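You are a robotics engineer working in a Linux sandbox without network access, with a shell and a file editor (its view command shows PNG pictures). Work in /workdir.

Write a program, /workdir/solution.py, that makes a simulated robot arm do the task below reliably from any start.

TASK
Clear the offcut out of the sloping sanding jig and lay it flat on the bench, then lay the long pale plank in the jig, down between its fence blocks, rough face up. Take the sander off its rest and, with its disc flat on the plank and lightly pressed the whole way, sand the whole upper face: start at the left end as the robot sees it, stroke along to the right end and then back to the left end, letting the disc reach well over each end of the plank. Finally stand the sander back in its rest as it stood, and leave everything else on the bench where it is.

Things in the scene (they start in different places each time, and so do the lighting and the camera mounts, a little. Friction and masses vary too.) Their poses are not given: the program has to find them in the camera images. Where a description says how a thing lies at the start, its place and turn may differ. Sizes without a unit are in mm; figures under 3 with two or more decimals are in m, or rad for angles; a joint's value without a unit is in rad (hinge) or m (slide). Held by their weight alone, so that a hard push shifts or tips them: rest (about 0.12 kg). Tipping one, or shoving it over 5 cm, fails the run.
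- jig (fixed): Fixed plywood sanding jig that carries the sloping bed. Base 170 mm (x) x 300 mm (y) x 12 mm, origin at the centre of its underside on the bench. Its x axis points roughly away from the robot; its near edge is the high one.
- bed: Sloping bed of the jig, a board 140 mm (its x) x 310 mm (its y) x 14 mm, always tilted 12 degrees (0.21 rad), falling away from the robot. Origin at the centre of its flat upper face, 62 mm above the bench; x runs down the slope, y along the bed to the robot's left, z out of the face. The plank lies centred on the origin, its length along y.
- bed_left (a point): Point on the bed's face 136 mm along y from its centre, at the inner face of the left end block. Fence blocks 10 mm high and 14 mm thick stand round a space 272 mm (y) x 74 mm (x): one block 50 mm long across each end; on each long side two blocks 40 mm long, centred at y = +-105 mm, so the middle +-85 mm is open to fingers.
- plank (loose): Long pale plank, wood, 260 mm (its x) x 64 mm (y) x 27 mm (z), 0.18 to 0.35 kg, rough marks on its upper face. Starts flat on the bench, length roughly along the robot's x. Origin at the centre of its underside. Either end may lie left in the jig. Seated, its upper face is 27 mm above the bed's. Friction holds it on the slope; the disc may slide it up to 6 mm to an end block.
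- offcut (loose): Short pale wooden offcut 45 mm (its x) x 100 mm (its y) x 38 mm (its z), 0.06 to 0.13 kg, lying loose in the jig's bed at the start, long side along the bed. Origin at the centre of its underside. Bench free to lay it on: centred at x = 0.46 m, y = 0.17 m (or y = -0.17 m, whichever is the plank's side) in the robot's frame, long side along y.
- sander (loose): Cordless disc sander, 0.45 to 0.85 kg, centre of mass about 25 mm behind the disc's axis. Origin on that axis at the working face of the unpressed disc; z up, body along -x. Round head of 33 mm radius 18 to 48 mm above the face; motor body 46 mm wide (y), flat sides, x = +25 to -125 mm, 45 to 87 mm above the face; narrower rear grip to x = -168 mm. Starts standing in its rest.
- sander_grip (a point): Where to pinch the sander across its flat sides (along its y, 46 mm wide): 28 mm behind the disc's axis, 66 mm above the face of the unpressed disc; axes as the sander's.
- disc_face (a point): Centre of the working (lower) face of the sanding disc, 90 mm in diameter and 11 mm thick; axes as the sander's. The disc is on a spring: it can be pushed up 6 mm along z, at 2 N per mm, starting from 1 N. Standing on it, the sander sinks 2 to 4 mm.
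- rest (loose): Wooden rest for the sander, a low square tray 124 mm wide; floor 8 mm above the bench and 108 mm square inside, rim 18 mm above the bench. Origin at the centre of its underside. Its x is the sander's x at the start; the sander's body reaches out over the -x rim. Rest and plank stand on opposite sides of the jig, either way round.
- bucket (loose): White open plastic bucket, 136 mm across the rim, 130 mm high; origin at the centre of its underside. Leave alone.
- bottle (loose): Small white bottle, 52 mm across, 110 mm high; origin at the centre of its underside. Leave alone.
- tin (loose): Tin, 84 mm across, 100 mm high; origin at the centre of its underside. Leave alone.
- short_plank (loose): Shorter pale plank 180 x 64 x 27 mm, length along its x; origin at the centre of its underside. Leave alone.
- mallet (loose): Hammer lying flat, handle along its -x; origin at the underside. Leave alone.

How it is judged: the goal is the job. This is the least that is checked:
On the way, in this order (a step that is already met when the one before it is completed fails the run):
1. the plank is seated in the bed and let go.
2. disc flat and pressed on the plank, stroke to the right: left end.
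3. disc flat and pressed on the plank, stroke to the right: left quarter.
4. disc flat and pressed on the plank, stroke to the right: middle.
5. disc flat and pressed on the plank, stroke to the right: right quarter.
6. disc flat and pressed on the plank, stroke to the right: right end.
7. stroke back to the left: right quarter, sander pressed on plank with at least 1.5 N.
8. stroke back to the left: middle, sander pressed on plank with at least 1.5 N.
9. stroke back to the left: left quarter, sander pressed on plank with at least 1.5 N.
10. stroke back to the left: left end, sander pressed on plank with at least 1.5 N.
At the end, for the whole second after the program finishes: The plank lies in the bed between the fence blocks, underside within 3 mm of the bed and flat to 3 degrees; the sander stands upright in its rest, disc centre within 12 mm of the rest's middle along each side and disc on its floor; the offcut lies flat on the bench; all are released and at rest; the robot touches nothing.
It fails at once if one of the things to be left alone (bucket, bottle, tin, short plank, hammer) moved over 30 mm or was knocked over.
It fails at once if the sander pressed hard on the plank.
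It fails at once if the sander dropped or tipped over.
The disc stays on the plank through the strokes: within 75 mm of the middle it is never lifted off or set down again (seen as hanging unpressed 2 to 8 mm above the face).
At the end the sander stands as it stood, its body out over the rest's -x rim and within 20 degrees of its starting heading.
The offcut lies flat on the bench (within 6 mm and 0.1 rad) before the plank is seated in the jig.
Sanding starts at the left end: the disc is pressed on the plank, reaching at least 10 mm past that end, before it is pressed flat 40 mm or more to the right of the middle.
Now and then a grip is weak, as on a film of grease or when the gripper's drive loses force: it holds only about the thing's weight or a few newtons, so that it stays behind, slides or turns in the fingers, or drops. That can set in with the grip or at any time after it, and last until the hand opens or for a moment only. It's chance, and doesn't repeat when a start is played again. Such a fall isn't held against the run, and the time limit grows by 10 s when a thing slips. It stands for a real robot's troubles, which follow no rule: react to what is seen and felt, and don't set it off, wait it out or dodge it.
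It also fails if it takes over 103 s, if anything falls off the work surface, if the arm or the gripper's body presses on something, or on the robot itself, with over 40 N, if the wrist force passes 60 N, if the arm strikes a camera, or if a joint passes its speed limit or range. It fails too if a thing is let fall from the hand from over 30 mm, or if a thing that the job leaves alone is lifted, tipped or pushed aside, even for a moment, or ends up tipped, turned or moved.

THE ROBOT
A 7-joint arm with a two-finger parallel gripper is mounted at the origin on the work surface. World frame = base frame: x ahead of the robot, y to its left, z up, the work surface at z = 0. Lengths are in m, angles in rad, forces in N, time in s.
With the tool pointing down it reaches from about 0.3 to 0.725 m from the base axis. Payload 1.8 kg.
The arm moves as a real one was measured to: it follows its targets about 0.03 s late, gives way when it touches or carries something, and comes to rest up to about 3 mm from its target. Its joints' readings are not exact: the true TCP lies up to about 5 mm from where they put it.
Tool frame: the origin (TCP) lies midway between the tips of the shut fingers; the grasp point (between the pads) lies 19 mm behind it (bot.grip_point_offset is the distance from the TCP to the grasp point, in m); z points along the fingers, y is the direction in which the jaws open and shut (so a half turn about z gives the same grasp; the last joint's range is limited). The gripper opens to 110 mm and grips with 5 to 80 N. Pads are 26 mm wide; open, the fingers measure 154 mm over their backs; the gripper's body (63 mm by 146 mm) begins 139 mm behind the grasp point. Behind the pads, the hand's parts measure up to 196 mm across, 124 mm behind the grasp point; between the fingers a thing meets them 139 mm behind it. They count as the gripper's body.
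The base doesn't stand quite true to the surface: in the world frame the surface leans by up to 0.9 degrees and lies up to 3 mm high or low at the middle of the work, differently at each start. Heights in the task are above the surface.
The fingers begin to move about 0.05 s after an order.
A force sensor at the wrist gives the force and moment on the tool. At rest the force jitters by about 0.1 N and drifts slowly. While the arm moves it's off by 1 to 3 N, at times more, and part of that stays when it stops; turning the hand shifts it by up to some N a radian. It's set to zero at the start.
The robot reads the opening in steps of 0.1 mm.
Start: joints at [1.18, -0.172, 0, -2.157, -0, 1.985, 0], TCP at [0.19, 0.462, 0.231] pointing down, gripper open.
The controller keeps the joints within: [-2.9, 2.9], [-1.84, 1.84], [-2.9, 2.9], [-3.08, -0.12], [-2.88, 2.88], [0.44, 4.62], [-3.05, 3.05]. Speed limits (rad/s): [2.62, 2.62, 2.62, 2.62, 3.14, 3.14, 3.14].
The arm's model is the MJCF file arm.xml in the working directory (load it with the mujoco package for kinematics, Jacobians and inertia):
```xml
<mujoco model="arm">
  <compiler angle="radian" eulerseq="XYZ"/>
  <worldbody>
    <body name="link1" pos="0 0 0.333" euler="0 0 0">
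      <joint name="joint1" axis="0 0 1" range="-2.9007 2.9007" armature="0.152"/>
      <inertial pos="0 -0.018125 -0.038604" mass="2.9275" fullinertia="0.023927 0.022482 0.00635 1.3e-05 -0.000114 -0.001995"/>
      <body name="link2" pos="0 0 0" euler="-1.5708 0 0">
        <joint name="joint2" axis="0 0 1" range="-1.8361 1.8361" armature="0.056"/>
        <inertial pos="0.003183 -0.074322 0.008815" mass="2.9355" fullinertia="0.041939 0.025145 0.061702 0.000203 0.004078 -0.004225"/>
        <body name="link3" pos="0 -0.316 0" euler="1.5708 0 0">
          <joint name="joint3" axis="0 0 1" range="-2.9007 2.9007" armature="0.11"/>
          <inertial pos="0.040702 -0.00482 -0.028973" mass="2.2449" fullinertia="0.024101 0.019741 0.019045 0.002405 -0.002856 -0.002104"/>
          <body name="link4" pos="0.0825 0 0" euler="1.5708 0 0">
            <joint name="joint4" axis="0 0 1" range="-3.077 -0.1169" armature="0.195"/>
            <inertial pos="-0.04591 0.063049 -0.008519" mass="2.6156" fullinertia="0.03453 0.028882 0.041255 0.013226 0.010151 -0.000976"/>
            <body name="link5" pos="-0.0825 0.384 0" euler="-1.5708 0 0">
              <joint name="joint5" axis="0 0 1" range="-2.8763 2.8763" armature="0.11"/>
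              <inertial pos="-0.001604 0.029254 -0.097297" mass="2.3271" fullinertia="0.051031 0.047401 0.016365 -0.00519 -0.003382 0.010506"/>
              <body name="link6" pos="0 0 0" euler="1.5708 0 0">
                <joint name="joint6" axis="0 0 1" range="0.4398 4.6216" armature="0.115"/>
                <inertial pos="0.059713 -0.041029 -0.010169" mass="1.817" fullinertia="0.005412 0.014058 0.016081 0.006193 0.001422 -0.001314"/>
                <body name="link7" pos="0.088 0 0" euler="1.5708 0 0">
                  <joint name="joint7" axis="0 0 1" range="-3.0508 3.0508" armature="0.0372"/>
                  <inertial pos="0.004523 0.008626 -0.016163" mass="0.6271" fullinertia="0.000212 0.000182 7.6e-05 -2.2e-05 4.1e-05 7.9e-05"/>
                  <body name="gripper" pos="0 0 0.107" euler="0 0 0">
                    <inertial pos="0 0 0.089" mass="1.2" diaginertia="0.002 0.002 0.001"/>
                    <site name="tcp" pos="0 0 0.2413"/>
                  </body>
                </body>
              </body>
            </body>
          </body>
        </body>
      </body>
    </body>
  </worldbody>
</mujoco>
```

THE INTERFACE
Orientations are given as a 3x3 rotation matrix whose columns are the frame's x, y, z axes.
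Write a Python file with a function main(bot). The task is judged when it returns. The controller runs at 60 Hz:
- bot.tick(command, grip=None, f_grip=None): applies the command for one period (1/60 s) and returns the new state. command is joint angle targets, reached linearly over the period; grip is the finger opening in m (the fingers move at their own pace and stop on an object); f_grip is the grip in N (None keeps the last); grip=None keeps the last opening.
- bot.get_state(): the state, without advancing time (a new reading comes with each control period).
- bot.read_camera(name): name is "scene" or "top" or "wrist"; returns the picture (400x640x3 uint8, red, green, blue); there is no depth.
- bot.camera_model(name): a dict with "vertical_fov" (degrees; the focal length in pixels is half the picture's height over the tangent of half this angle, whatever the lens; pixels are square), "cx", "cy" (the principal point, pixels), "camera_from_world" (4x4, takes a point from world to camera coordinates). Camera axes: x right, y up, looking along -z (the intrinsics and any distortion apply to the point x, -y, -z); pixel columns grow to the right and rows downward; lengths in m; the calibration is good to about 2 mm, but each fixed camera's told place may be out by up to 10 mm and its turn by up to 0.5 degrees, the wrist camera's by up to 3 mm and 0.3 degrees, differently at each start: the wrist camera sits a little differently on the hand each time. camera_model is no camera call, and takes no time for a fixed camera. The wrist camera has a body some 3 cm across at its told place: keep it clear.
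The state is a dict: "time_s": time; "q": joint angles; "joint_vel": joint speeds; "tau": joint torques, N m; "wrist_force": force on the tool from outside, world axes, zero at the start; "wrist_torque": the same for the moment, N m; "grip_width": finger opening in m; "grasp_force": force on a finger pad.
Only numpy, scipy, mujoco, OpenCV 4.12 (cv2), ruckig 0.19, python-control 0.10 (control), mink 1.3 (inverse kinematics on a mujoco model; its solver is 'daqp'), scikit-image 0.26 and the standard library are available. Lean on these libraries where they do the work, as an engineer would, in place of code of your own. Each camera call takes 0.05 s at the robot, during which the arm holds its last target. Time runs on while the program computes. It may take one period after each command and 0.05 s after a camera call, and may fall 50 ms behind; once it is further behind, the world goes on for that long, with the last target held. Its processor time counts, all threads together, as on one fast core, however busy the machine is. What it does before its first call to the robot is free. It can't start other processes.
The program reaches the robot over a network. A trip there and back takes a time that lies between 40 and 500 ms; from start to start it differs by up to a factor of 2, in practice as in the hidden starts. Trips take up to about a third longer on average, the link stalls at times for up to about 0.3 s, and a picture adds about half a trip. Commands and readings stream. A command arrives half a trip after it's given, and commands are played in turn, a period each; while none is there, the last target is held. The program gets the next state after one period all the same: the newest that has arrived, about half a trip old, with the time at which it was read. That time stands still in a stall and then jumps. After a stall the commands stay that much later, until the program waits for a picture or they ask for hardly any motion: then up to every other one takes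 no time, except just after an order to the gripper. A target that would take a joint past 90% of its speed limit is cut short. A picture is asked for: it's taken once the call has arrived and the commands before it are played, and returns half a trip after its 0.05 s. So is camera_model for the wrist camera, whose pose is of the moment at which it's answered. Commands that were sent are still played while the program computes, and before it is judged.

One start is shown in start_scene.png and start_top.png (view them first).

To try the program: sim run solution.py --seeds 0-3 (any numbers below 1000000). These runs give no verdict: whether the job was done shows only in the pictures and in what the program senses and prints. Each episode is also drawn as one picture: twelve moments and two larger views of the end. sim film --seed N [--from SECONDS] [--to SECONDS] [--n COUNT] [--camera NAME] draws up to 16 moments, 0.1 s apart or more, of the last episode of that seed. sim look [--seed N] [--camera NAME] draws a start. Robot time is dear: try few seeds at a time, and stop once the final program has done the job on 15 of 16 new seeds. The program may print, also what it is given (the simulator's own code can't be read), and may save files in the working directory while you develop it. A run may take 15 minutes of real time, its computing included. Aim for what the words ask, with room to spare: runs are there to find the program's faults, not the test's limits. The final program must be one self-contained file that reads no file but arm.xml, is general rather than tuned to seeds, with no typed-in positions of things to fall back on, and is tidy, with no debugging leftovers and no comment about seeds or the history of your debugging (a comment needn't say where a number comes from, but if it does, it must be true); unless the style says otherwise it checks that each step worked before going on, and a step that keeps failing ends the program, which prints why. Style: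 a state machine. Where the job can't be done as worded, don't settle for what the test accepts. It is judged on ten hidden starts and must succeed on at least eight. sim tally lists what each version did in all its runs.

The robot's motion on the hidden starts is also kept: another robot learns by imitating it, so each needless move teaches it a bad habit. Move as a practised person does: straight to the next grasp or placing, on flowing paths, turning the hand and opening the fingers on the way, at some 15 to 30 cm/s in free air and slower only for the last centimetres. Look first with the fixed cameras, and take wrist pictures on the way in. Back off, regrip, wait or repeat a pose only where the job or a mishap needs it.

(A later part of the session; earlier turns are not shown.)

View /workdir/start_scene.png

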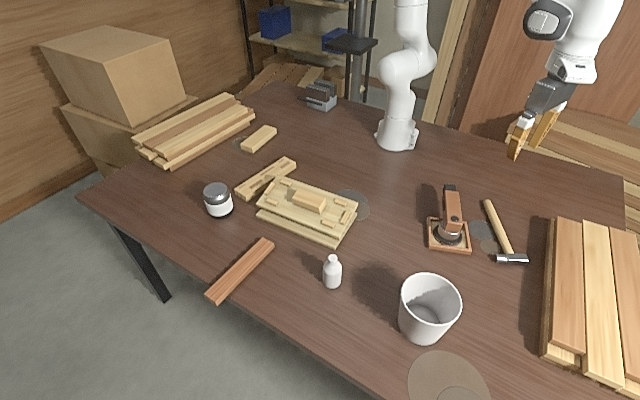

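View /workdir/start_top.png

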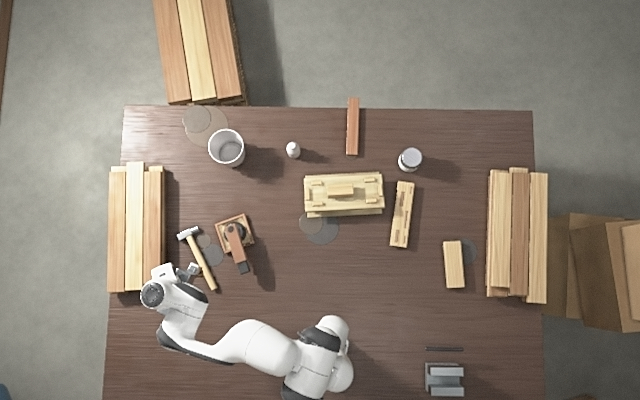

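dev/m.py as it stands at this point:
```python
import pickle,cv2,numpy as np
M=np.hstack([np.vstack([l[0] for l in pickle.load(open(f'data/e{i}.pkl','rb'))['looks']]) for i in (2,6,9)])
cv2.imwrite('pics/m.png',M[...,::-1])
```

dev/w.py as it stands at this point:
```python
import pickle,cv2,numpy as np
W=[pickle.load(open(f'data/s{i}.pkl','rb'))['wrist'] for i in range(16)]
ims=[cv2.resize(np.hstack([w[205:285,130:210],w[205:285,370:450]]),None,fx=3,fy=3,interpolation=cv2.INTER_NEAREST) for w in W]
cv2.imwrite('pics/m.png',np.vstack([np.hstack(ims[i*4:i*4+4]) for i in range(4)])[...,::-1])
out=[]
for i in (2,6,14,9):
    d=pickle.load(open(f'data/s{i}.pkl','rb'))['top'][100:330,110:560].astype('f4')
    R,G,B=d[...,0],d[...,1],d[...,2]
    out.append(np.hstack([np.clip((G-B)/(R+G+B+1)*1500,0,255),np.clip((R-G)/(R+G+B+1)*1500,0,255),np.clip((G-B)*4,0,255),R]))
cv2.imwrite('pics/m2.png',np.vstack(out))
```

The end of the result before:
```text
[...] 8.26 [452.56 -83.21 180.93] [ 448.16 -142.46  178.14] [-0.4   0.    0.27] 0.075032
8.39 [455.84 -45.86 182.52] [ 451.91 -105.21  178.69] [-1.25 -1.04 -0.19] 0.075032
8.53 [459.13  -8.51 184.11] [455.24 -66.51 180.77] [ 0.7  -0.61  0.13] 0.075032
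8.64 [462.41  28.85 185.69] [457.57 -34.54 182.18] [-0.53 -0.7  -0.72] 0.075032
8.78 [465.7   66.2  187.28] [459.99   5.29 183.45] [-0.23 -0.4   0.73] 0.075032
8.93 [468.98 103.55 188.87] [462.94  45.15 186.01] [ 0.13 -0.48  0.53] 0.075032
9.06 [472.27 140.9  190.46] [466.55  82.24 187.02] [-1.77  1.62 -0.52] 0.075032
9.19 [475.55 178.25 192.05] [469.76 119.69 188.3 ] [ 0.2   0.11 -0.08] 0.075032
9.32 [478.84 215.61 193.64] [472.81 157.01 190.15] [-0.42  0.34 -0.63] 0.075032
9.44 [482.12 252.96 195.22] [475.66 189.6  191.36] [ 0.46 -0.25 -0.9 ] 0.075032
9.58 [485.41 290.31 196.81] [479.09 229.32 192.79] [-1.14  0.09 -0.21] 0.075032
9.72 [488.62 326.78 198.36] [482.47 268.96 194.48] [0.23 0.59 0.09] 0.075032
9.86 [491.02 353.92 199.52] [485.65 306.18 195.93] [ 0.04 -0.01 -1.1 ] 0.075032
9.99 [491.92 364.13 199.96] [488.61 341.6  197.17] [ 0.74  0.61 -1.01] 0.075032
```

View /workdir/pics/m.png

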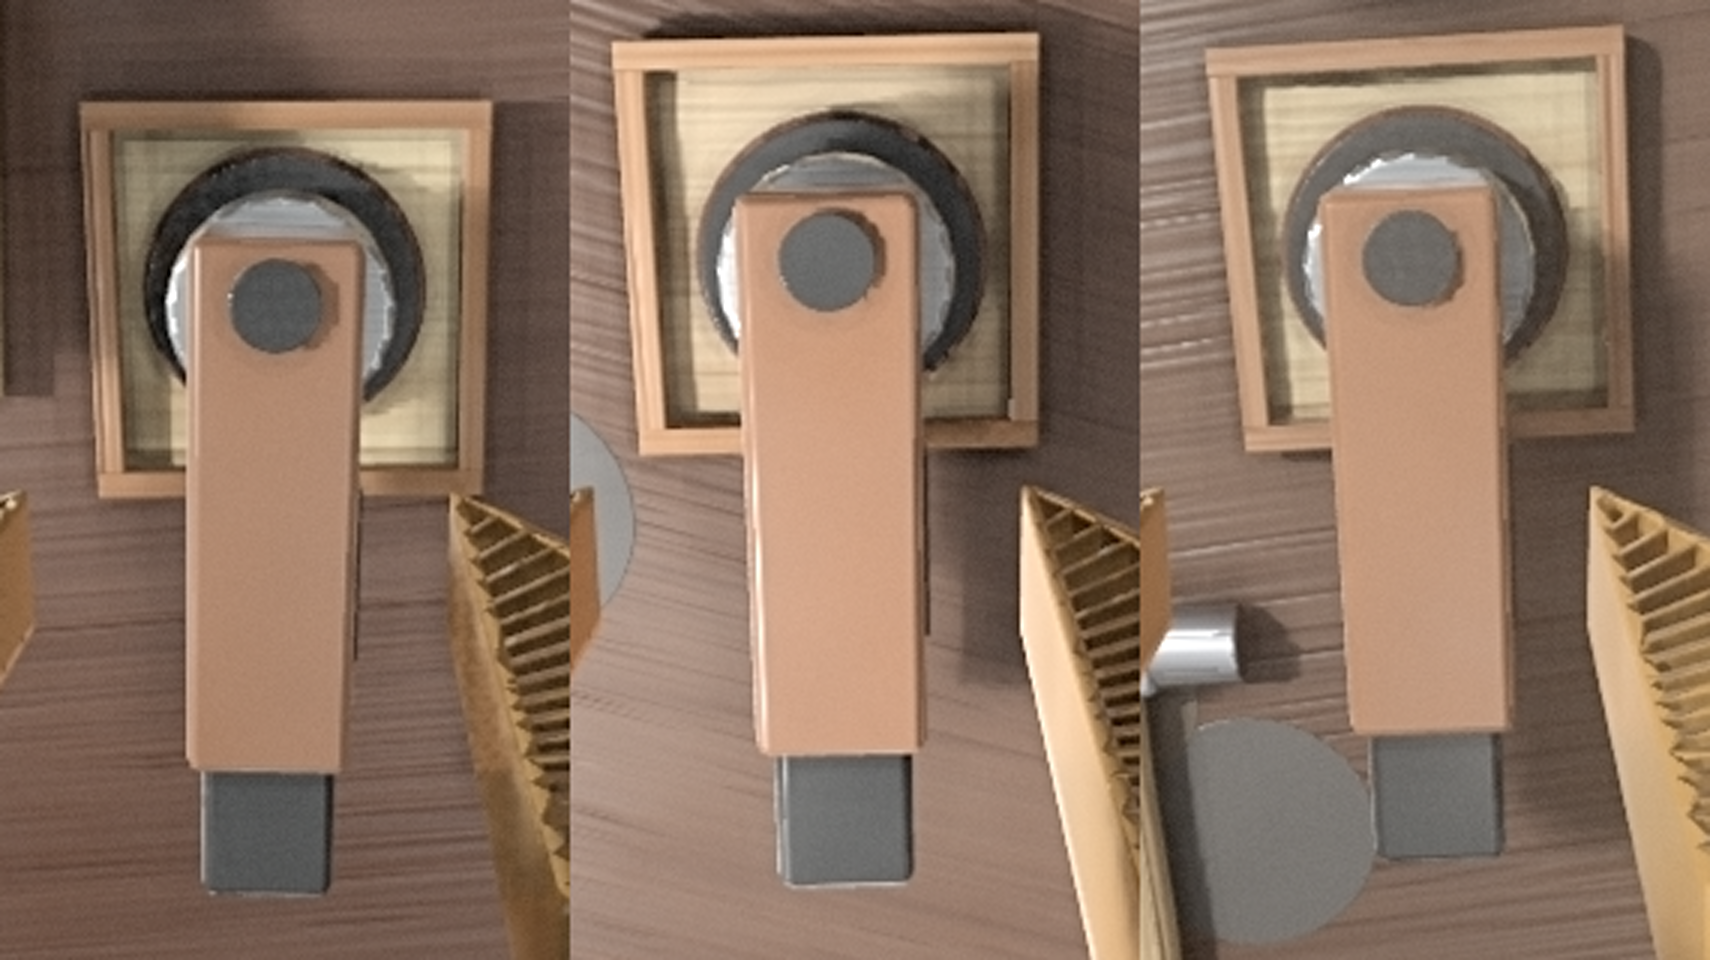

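```bash
cd /workdir; cat > dev/p1_vision.py <<'E'
"""Sand a plank in a sloping jig: clear the jig, seat the plank, sand it, put the sander back.

The top camera finds the things roughly. A wrist picture on the way in to each grasp or
placing is then fitted with the thing's edge model, and the wrist force gives the last
millimetres of height. The job is a state machine (class Job). Units are m, rad, N and s,
and poses are 4x4 matrices.
"""
from collections import deque
from dataclasses import dataclass
from itertools import product

import cv2
import mink
import mujoco
import numpy as np
from scipy.spatial.transform import Rotation

cv2.setNumThreads(1)


# ---------------------------------------------------------------- poses

def pose(x=0.0, y=0.0, z=0.0, turn=(0.0, 0.0, 0.0)):
    """A pose from a position and a rotation vector."""
    T = np.eye(4)
    T[:3, :3] = cv2.Rodrigues(np.array(turn, float))[0]
    T[:3, 3] = x, y, z
    return T


def spin(yaw):
    return pose(turn=(0, 0, yaw))


def apply(T, points):
    return np.asarray(points) @ T[:3, :3].T + T[:3, 3]


def heading(T):
    return np.arctan2(T[1, 0], T[0, 0])


def wrap(angle):
    return (angle + np.pi) % (2 * np.pi) - np.pi


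def tilt(T):
    """The angle between a pose's z axis and the z axis of the frame it is given in."""
    return np.arccos(np.clip(T[2, 2], -1, 1))


inv = np.linalg.inv
DOWN = pose(turn=(np.pi, 0, 0))


# ---------------------------------------------------------------- the things

class Shape:
    """Points along the edges of a set of boxes and of the upper rims of upright cylinders.

    A box is (pose of its centre, size, weight); a rim is (height, radius, weight). The
    weight says how much the edges count in a fit.
    """

    def __init__(self, boxes, rims=(), spacing=0.006):
        self.boxes = [(inv(T), np.array(size) / 2) for T, size, _ in boxes]
        rows = []
        for T, size, weight in boxes:
            half, axes = np.array(size) / 2, T[:3, :3].T
            for k, si, sj in product(range(3), (-1, 1), (-1, 1)):
                i, j = (k + 1) % 3, (k + 2) % 3
                n = int(size[k] / spacing)
                middle = T[:3, 3] + si * half[i] * axes[i] + sj * half[j] * axes[j]
                for s in (np.arange(n) - (n - 1) / 2) * spacing:
                    rows.append([*(middle + s * axes[k]), *axes[k], *(si * axes[i]), *(sj * axes[j]), weight])
        for z, radius, weight in rims:
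            for a in np.arange(0, 2 * np.pi, spacing / radius):
                c, s = np.cos(a), np.sin(a)
                rows.append([radius * c, radius * s, z, -s, c, 0, 0, 0, 1, 0, 0, 1, weight])
        rows = np.array(rows)
        rows = rows[rows[:, 12] > 0]
        self.points, self.tangents, self.face_a, self.face_b = np.split(rows[:, :12], 4, axis=1)
        self.weights = rows[:, 12]

    def hides(self, eye, points):
        """Which points lie behind one of the boxes, seen from eye (all in the shape's frame)."""
        hidden = np.zeros(len(points), bool)
        for to_box, half in self.boxes:
            start = apply(to_box, eye)
            ray = apply(to_box, points) - start + 1e-12
            a, b = (3e-4 - half - start) / ray, (half - 3e-4 - start) / ray
            enter, leave = np.minimum(a, b).max(1), np.maximum(a, b).min(1)
            hidden |= (enter < leave) & (enter < 1)
        return hidden


def block(x, y, z0, size, weight=1.0):
    """A box whose underside is centred on (x, y, z0)."""
    return pose(x, y, z0 + size[2] / 2), size, weight


BED_SLOPE = np.radians(12)
BED_IN_JIG = pose(z=0.062, turn=(0, BED_SLOPE, 0))
PLANK_SIZE = (0.260, 0.064, 0.027)
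OFFCUT_SIZE = (0.045, 0.100, 0.038)
OFFCUT_SPOT = (0.46, 0.17)          # the free bench named in the task, on the plank's side
SANDER_WIDTH = 0.046
SANDER_GRIP = (-0.028, 0.0, 0.066)
REST_FLOOR = 0.008
SANDER_SINK = 0.003                 # how far the disc's spring gives under the sander's weight

BED = Shape([block(0, 0, -0.014, (0.140, 0.310, 0.014)),
             (inv(BED_IN_JIG) @ pose(z=0.006), (0.170, 0.300, 0.012), 0.5)]
            + [block(0, s * 0.143, 0, (0.050, 0.014, 0.010)) for s in (-1, 1)]
            + [block(a * 0.044, b * 0.105, 0, (0.014, 0.040, 0.010)) for a in (-1, 1) for b in (-1, 1)])
PLANK = Shape([block(0, 0, 0, PLANK_SIZE)], spacing=0.004)
OFFCUT = Shape([block(0, 0, 0, OFFCUT_SIZE)], spacing=0.003)
SANDER = Shape([block(-0.050, 0, 0.045, (0.150, SANDER_WIDTH, 0.042)),
                block(-0.1465, 0, 0.049, (0.043, 0.036, 0.034), 0.5)],
               rims=[(0.011, 0.045, 1.0)], spacing=0.004)
REST = Shape([block(s * 0.058, 0, 0, (0.008, 0.124, 0.018)) for s in (-1, 1)]
             + [block(0, s * 0.058, 0, (0.124, 0.008, 0.018)) for s in (-1, 1)], spacing=0.005)


# ---------------------------------------------------------------- fitting edge models to a picture

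@dataclass
class Fit:
    pose: np.ndarray
    support: float      # the share of the model's visible edges that the picture bears out


class View:
    """A picture with its camera: projects points and fits shapes."""

    def __init__(self, image, lens, camera_pose):
        self.image = image
        self.camera = camera_pose
        self.focal = image.shape[0] / 2 / np.tan(np.radians(lens["vertical_fov"]) / 2)
        self.centre = np.array([lens["cx"], lens["cy"]]) - 0.5
        self.blocked = np.zeros(image.shape[:2], np.uint8)
        # Log brightness and two colour ratios, so that edges count alike in light and in shade.
        mix = np.array([[0.3, 0.59, 0.11], [2.5, -2.5, 0], [0, 2.0, -2.0]], np.float32)
        logs = cv2.LUT(image, np.log(np.arange(256, dtype=np.float32) + 25))
        self.features = cv2.GaussianBlur(cv2.transform(logs, mix), (0, 0), 0.7)
        self._tensor = None

    def project(self, points):
        c = apply(inv(self.camera), points)
        return self.centre + self.focal * c[..., :2] / -c[..., 2:] * (1, -1)

    def block_out(self, points):
        """Ignore the part of the picture that the hull of these points covers."""
        cv2.fillConvexPoly(self.blocked, cv2.convexHull(self.project(points).astype(np.int32)), 1)

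    def visible(self, shape, T, others):
        """Indices of the shape's edge points that are in sight at pose T."""
        eye = apply(inv(T), self.camera[:3, 3])
        to_eye = eye - shape.points
        seen = np.flatnonzero(((to_eye * shape.face_a).sum(1) > 0) | ((to_eye * shape.face_b).sum(1) > 0))
        seen = seen[~shape.hides(eye, shape.points[seen])]
        for other, U in others:
            seen = seen[~other.hides(apply(inv(U), self.camera[:3, 3]), apply(inv(U) @ T, shape.points[seen]))]
        u, v = self.project(apply(T, shape.points[seen])).T.astype(int)
        h, w = self.blocked.shape
        inside = (u > 3) & (u < w - 4) & (v > 3) & (v < h - 4)
        return seen[inside][self.blocked[v[inside], u[inside]] == 0]

    def edges(self, shape, T, seen):
        """Pixels of the edge points, and the edges' normals in the picture."""
        pixels = self.project(apply(T, shape.points[seen]))
        along = self.project(apply(T, shape.points[seen] + 1e-3 * shape.tangents[seen])) - pixels
        along /= np.linalg.norm(along, axis=1, keepdims=True) + 1e-9
        return pixels, along[:, ::-1] * (1, -1)

    def tensor(self):
        """The colour gradient's structure tensor (xx, 2xy, yy) at half size."""
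        if self._tensor is None:
            small = cv2.resize(self.features, None, fx=0.5, fy=0.5, interpolation=cv2.INTER_AREA)
            gx, gy = (cv2.Sobel(small, -1, *order, scale=1 / 8) for order in ((1, 0), (0, 1)))
            total = np.ones((1, 3), np.float32)
            self._tensor = cv2.merge([cv2.transform(p, total) for p in (gx * gx, 2 * gx * gy, gy * gy)])
            self._tensor[self.blocked[::2, ::2] > 0] = 0
        return self._tensor

    def search(self, shape, T, span, turn, others=()):
        """The best of a grid of slides (+-span along x and y) and turns of T in its own plane."""
        seen = self.visible(shape, T, others)
        if len(seen) < 20:
            return T
        seen = seen[::len(seen) // 160 + 1]
        step = 2.4 * np.linalg.norm(T[:3, 3] - self.camera[:3, 3]) / self.focal
        grid = [np.arange(-int(s / step), int(s / step) + 1) * step for s in np.broadcast_to(span, 2)]
        slides = np.array(list(product(*grid)), np.float32)
        turn_step = 1.5 * step / np.abs(shape.points[:, :2]).max()
        best_score, best = -1.0, T
        for yaw in np.arange(-int(turn / turn_step), int(turn / turn_step) + 1) * turn_step:
            U = T @ spin(yaw)
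            pixels, n = self.edges(shape, U, seen)
            points = apply(U, shape.points[seen])
            rate = np.stack([self.project(points + 1e-3 * T[:3, k]) - pixels for k in (0, 1)]) * 500
            u, v = (slides @ rate[..., k].astype(np.float32) + (pixels[:, k] / 2 - 0.25).astype(np.float32)
                    for k in (0, 1))
            J = cv2.remap(self.tensor(), u, v, cv2.INTER_LINEAR)
            n = n.astype(np.float32)
            power = np.abs(J[..., 0] * n[:, 0] ** 2 + J[..., 1] * (n[:, 0] * n[:, 1]) + J[..., 2] * n[:, 1] ** 2)
            score = (power / (power + 0.08 ** 2)) @ shape.weights[seen].astype(np.float32)
            if score.max() > best_score:
                best_score, best = score.max(), T @ pose(*slides[score.argmax()]) @ spin(yaw)
        return best

    def refine(self, shape, T, freedom, others=(), reaches=(5, 3, 2, 2)):
        """Pull the shape's edges onto the picture's by robust least squares.

        freedom is how far T may be out (three slides, three turns, in its own frame);
        reaches are the pixels searched on either side of an edge, round by round.
        """
        seen = self.visible(shape, T, others)
        if len(seen) < 20:
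            return Fit(T, 0.0)
        moved, stiffness = np.zeros(6), np.diag(1 / np.square(freedom))
        for reach in reaches:
            pixels, n = self.edges(shape, T, seen)
            offset, strength = self.nearest_edges(pixels, n, reach)
            nudges = [pose(*d[:3], turn=d[3:]) for d in 1e-4 * np.eye(6)]
            J = np.stack([((self.project(apply(T @ D, shape.points[seen])) - pixels) * n).sum(1)
                          for D in nudges], 1) * 1e4
            trust = shape.weights[seen] * strength ** 2 / (strength ** 2 + 0.05 ** 2)
            step = np.zeros(6)
            for _ in range(4):
                w = 0.2 * trust / (1 + ((offset - J @ step) / (0.3 * reach)) ** 2)
                step = np.linalg.solve((J.T * w) @ J + stiffness, (J.T * w) @ offset - stiffness @ moved)
            moved += step
            T = T @ pose(*step[:3], turn=step[3:])
        offset, strength = self.nearest_edges(*self.edges(shape, T, seen), 3)
        return Fit(T, np.average((np.abs(offset) < 1.2) & (strength > 0.025), weights=shape.weights[seen]))

    def nearest_edges(self, pixels, normals, reach):
        """Along each normal, the distance to the clearest edge close by, and its strength."""
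        s = np.arange(-reach - 1, reach + 1.01, 0.5)
        line = (pixels[:, None] + s[:, None] * normals[:, None]).astype(np.float32)
        profile = cv2.remap(self.features, line, None, cv2.INTER_LINEAR, borderMode=cv2.BORDER_REPLICATE)
        slope = np.linalg.norm(profile[:, 2:] - profile[:, :-2], axis=2)
        before, here, after = slope[:, :-2], slope[:, 1:-1], slope[:, 2:]
        s = s[2:-2]
        merit = here * (here >= before) * (here >= after) * np.exp(-0.5 * (s / reach) ** 2)
        pick = np.arange(len(pixels)), merit.argmax(1)
        shift = 0.25 * (before - after)[pick] / np.minimum((before - 2 * here + after)[pick], -1e-6)
        return s[pick[1]] + np.clip(shift, -0.25, 0.25), here[pick] * (merit[pick] > 0)

    def locate(self, shape, guess, span, turn, freedom, others=()):
        return self.refine(shape, self.search(shape, guess, span, turn, others), freedom, others)


STANDING = (0.02, 0.02, 0.005, 0.008, 0.008, 0.2)       # a thing that stands on the bench
IN_PLANE = (0.02, 0.02, 0.0005, 0.002, 0.002, 0.2)      # a thing on a face that has been measured
E
cat > dev/vt.py <<'E'
exec(open('dev/p1_vision.py').read())
import pickle,time
np.set_printoptions(precision=2,suppress=True,linewidth=200)
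def draw(v,items,sc=2):
    im=cv2.resize(v.image,None,fx=sc,fy=sc,interpolation=cv2.INTER_CUBIC)
    cs,_=cv2.findContours(v.blocked,cv2.RETR_LIST,cv2.CHAIN_APPROX_SIMPLE);cv2.drawContours(im,[c*sc for c in cs],-1,(0,255,255),1)
    for sh,T in items:
        p,_=v.edges(sh,T,v.visible(sh,T,[o for o in items if o[0] is not sh]))
        for u in p: cv2.circle(im,tuple(((u+.5)*sc-.5).round().astype(int)),1,(0,0,255),-1)
    return im
def desc(f,B=np.eye(4)):
    T=f.pose@inv(B);return '%s %s sup %.2f'%(T[:3,3]*1e3,np.degrees(Rotation.from_matrix(T[:3,:3]).as_euler('xyz')),f.support)
m=mujoco.MjModel.from_xml_path('arm.xml');D=mujoco.MjData(m)
def fk(q):
    D.qpos[:]=q;mujoco.mj_kinematics(m,D);T=np.eye(4);T[:3,:3]=D.site_xmat[0].reshape(3,3);T[:3,3]=D.site_xpos[0];return T
if __name__=='__main__':
  rows=[]
  for i in (2,6,9,14):
    d=pickle.load(open(f'data/e{i}.pkl','rb'));j,k,s=d['coarse'];ims=[]
    X=inv(fk(d['state']['q']))@inv(d['wrist_m']['camera_from_world'])
    for n,(im,st,mm) in enumerate(d['looks']):
        t=time.process_time();H=fk(st['q'])
        v=View(im,mm,H@X);w=st['grip_width']/2
        for sg in (-1,1):
            v.block_out(apply(H,[(a*x,sg*(w+y),z) for a in (-1,1) for x,y,z in ((.016,-.003,.003),(.016,.005,.003),(.018,-.003,-.13),(.018,.04,-.13),(.018,.032,-.08))]))
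        if n<2:
            f=v.locate(BED,pose(j[1],j[2])@spin(j[3])@BED_IN_JIG,.03,.08,STANDING)
            o=v.locate(OFFCUT,f.pose,(.018,.06),.2,IN_PLANE)
            print(i,'bed',desc(f,BED_IN_JIG),'off',desc(o,np.eye(4)).split('sup')[1],(inv(f.pose)@o.pose)[:3,3]*1e3,np.degrees(heading(inv(f.pose)@o.pose)));items=[(BED,f.pose),(OFFCUT,o.pose)]
        elif n==2:
            f=v.locate(PLANK,pose(k[1],k[2])@spin(k[3]),.03,.1,STANDING);print(i,'plank',desc(f));items=[(PLANK,f.pose)]
        else:
            f=v.locate(SANDER,pose(s[1],s[2],.005)@spin(s[3]),.03,.14,STANDING)
            r=v.locate(REST,f.pose@pose(z=-.005),.01,.05,STANDING,[(SANDER,f.pose)]);print(i,'sander',desc(f),'rest',desc(r));items=[(SANDER,f.pose),(REST,r.pose)]
        print('   t',time.process_time()-t)
        ims.append(draw(v,items)[:,300:800])
    rows.append(np.hstack(ims))
  cv2.imwrite('pics/m.png',np.vstack(rows[:2])[...,::-1]);cv2.imwrite('pics/m2.png',np.vstack(rows[2:])[...,::-1])
E
OMP_NUM_THREADS=1 python dev/vt.py
```

View /workdir/pics/m.png

```text
2 bed [577.39 -49.95   0.62] [ 0.27 -0.18 -6.05] sup 0.83 off  0.83 [-0.38 19.71 -0.06] 0.2769882246938418
   t 0.10076202000000012
2 bed [575.83 -51.55   8.33] [ 0.47 -0.31 -6.19] sup 0.89 off  0.81 [-0.85 19.64 -0.04] -0.15435219055605073
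   t 0.11430854200000007
2 plank [500.05 299.97   3.94] [ 0.02 -0.09  4.41] sup 1.00
   t 0.04195635699999989
2 sander [ 501.35 -288.82   -0.65] [ 0.26 -0.19 -5.81] sup 0.85 rest [ 498.15 -289.51   -1.17] [ 0.3  -0.23 -3.81] sup 0.79
   t 0.08145468199999994
6 bed [593.42 -12.82   4.81] [ 0.47 -0.07 -1.42] sup 0.79 off  0.81 [ 0.49 13.72 -0.06] -0.1275377827630467
   t 0.08653690699999994
6 bed [590.29 -22.16  -1.4 ] [-0.01  0.04 -2.88] sup 0.51 off  0.68 [-0.32 18.    0.09] 0.7282026590202757
   t 0.11845898300000002
6 plank [ 560.07 -276.1     6.44] [  0.03   0.03 -13.4 ] sup 0.99
   t 0.04050561600000013
6 sander [440.49 363.68   9.24] [ 0.11 -0.18 16.95] sup 0.76 rest [444.11 367.66   9.13] [ 0.07 -0.14 17.16] sup 0.81
   t 0.07809237000000024
9 bed [571.17 -46.2    2.37] [-0.14  0.05  5.04] sup 0.91 off  0.70 [ 0.75 36.46 -0.09] 0.4439356536843128
   t 0.0801428310000003
9 bed [569.98 -47.97   7.96] [-0.1   0.07  4.88] sup 0.92 off  0.90 [ 0.37 37.72 -0.06] 0.298722423887024
   t 0.11741661400000014
9 plank [ 519.91 -310.84    3.37] [-0.01  0.03  6.66] sup 1.00
   t 0.04139192700000027
9 sander [469.87 333.8    1.24] [-0.02 -0.06 26.52] sup 0.90 rest [472.42 333.33   1.6 ] [-0.03 -0.05 25.23] sup 0.80
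   t 0.07682597899999966
14 bed [583.86  42.98   3.39] [ 0.03 -0.13  6.25] sup 0.89 off  0.44 [0.36 5.36 0.  ] 0.6457709481289542
   t 0.08201365300000019
14 bed [583.18  36.17   6.73] [ 0.41 -0.19  5.95] sup 0.66 off  0.63 [ 0.05  9.86 -0.07] 0.31378043716665494
   t 0.1222875000000001
14 plank [ 431.9  -344.62    2.36] [ 0.01 -0.12 -2.  ] sup 1.00
   t 0.0425045169999998
14 sander [524.17 357.99   0.72] [ 0.03 -0.22 -6.35] sup 0.79 rest [526.79 356.73   0.65] [ 0.02 -0.27 -4.98] sup 0.79
   t 0.08302583399999985
```

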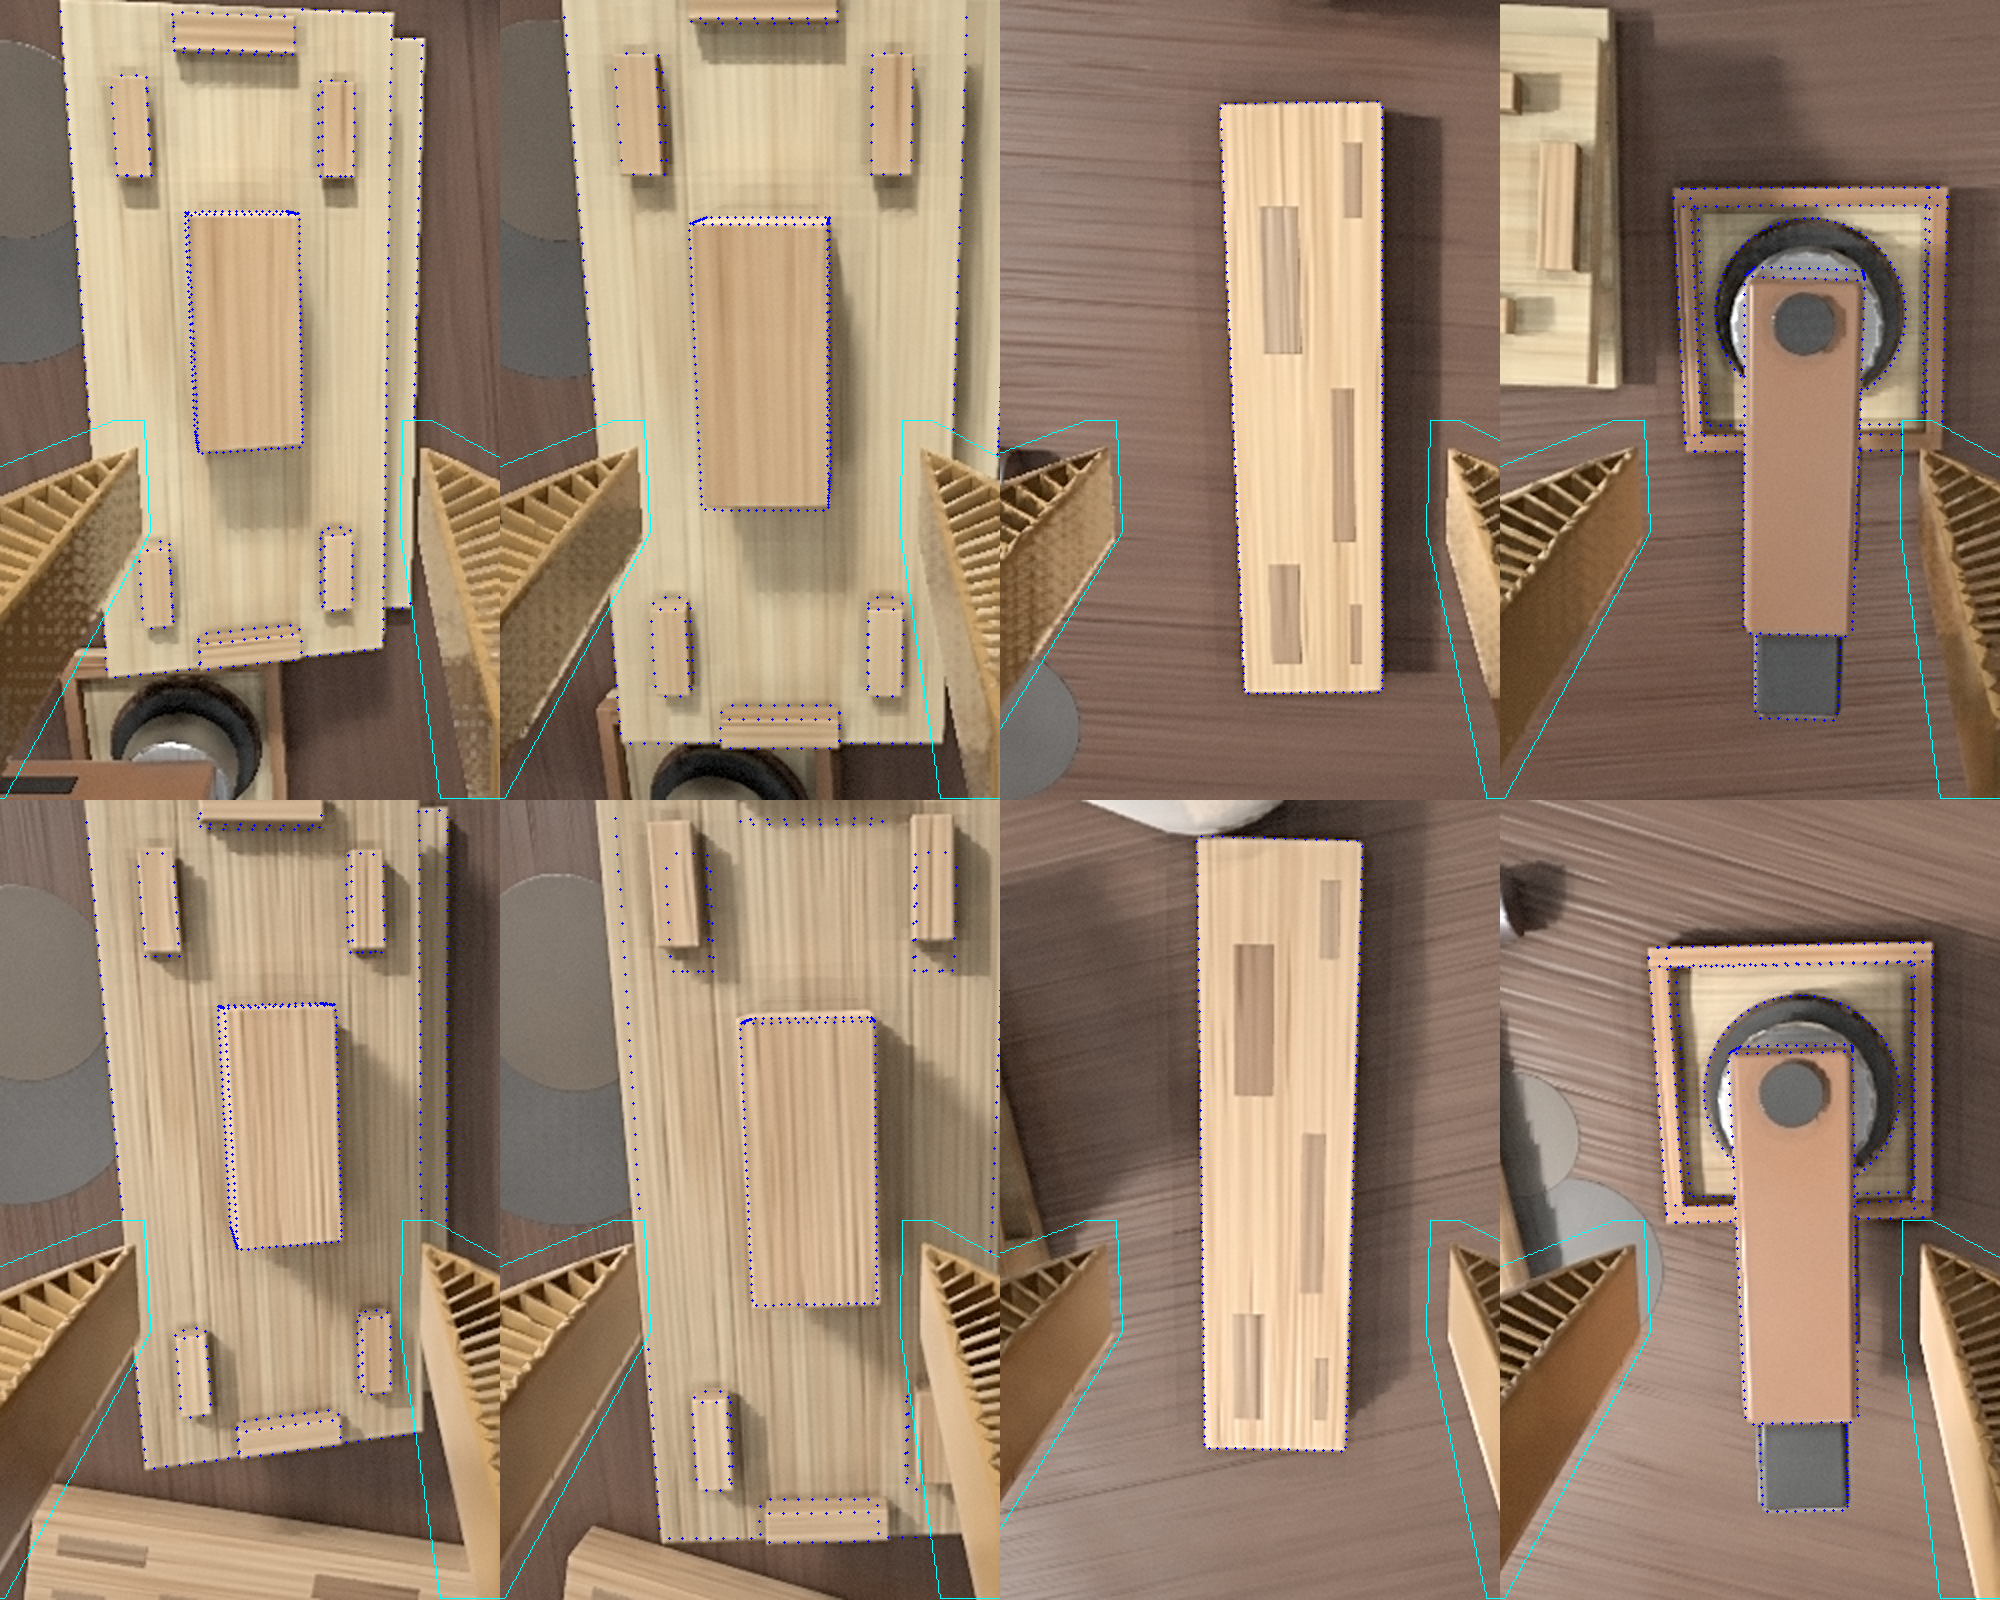

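```bash
cd /workdir; python - <<'E'
s=open('dev/p1_vision.py').read()
s=s.replace('''    """Points along the edges of a set of boxes and of the upper rims of upright cylinders.

    A box is (pose of its centre, size, weight); a rim is (height, radius, weight). The
    weight says how much the edges count in a fit.
    """

    def __init__(self, boxes, rims=(), spacing=0.006):''','''    """Points along the edges of boxes, the upper rims of upright cylinders and loose lines.

    A box is (pose of its centre, size, weight), a rim is (height, radius, weight) and a line
    is (start, end). The weight says how much the edges count in a fit.
    """

    def __init__(self, boxes=(), rims=(), lines=(), spacing=0.006):''')
s=s.replace('''        rows = np.array(rows)
''','''        for start, end in np.array(lines):
            length = np.linalg.norm(end - start)
            for point in np.linspace(start, end, int(length / spacing) + 2)[1:-1]:
                rows.append([*point, *(end - start) / length, 0, 0, 1, 0, 0, -1, 1.0])
        rows = np.array(rows)
''')
open('dev/p1_vision.py','w').write(s)
E
cat > dev/fing.py <<'E'
exec(open('dev/vt.py').read().split("if __name__")[0])
from scipy.optimize import least_squares
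Ds=[pickle.load(open(f'data/s{i}.pkl','rb')) for i in range(16)]
d=Ds[0];X=inv(fk(d['state']['q']))@inv(d['wrist_m']['camera_from_world'])
V=[View(d['wrist'],d['wrist_m'],X) for d in Ds];W=.1105/2
def lines(p):
    hw,dy,zt,dy0,hw2,hw3,by,dyb=p
    L=[]
    for s in (-1,1):
        L+=[((hw,s*(W+dy),zt),(-hw,s*(W+dy0),zt)),((-hw,s*(W+dy0),zt),(-hw2,s*(W+dy0),-.05)),((hw,s*(W+dyb),zt),(hw3,s*(W+by),-.04))]
    return np.array(L)
p=np.array([.012,0,-.004,0,.012,.012,.012,.001])
base=Shape(lines=lines(p),spacing=.002);cnt=[int(np.linalg.norm(b-a)/.002) for a,b in lines(p)]
def mk(p):
    base.points=np.vstack([np.linspace(a,b,n+2)[1:-1] for (a,b),n in zip(lines(p),cnt)]);return base
FR=(.002,.002,.002,.003,.003,.003);Ts=[np.eye(4)]*16;al=np.arange(len(base.points))
for it,reach in enumerate((9,6,4,3,2,2)):
    sh=mk(p);obs=[]
    for k,v in enumerate(V):
        f=v.refine(sh,inv(X)@X,(.003,.003,.002,.002,.002,.002),reaches=(8,5,3,2));Ts[k]=f.pose
        px,n=v.edges(sh,f.pose,al);o,s=v.nearest_edges(px,n,reach);obs.append((px+o[:,None]*n,n,s>.03))
        if it==5:print(k,desc(f))
    def res(x):
        sh=mk(x[:8]);t=x[8:].reshape(16,3)
        return np.concatenate([((v.project(sh.points+t[k])-o[0])*o[1]).sum(1)*o[2] for k,(v,o) in enumerate(zip(V,obs))]+[t.ravel()/.0015*2,(x[:8]-p)*100])
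    r=least_squares(res,np.r_[p,np.ravel([T[:3,3] for T in Ts])],loss='soft_l1',x_scale=.001);p=r.x[:8];print(p*1e3,r.x[8:].reshape(16,3).mean(0)*1e3,r.x[8:].reshape(16,3).std(0)*1e3,np.median(abs(r.fun)))
sh=mk(p)
cv2.imwrite('pics/m.png',np.vstack([draw(V[k],[(sh,Ts[k])],3)[600:1150,100:1700] for k in (0,1,6)])[...,::-1])
E
python dev/fing.py
```

View /workdir/pics/m.png

```text
[12.93  0.45 -1.46 -0.02 12.98 10.47 20.83 -0.96] [-0.16  0.75  0.16] [1.04 1.2  1.36] 0.4024498826960038
[12.82  0.14 -2.24 -0.11 12.88 10.59 23.3  -0.79] [-0.16  0.79  0.26] [1.11 1.21 1.33] 0.35738768474161564
[12.82 -0.   -2.48 -0.14 12.82  9.87 25.83 -0.6 ] [-0.16  0.79  0.27] [1.18 1.21 1.32] 0.33168785758070496
[12.71 -0.09 -2.77 -0.19 12.7   9.82 26.8   0.07] [-0.19  0.81  0.3 ] [1.19 1.22 1.31] 0.32443553519821405
[12.38 -0.35 -3.61 -0.38 12.41 10.12 26.54  1.4 ] [-0.2   0.87  0.27] [1.18 1.22 1.29] 0.3130855256893308
0 [-0.87  1.63 -0.64] [ 0.02  0.   -0.04] sup 0.99
1 [-1.86 -0.88  0.05] [ 0. -0. -0.] sup 0.86
2 [-1.56  1.4   0.94] [-0.02  0.    0.02] sup 0.98
3 [ 0.48  0.64 -0.19] [ 0.    0.   -0.02] sup 0.98
4 [0.93 0.9  2.34] [-0.    0.   -0.01] sup 0.89
5 [2.45 1.7  1.99] [-0.   -0.    0.01] sup 0.92
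6 [-0.45  1.58 -1.22] [ 0.   -0.   -0.01] sup 0.81
7 [ 0.38  0.36 -0.3 ] [ 0.02  0.   -0.03] sup 1.00
8 [ 0.04  0.02 -0.01] [-0.01 -0.    0.02] sup 0.95
9 [0.82 2.07 0.15] [-0.01  0.    0.01] sup 0.94
10 [-0.75 -0.78  0.53] [0. 0. 0.] sup 0.93
11 [-1.83  2.05  2.04] [-0.01  0.01 -0.01] sup 1.00
12 [ 1.14  0.76 -0.56] [ 0.01  0.01 -0.01] sup 0.94
13 [ 0.51  2.77 -0.36] [-0.  0.  0.] sup 0.94
14 [-1.48  1.66  0.17] [ 0.01 -0.   -0.01] sup 0.82
15 [ 0.13 -1.82 -0.75] [ 0.01  0.   -0.01] sup 0.92
[12.36 -0.39 -3.68 -0.38 12.39 10.18 26.45  1.99] [-0.21  0.87  0.29] [1.19 1.21 1.24] 0.3139762318174546
```

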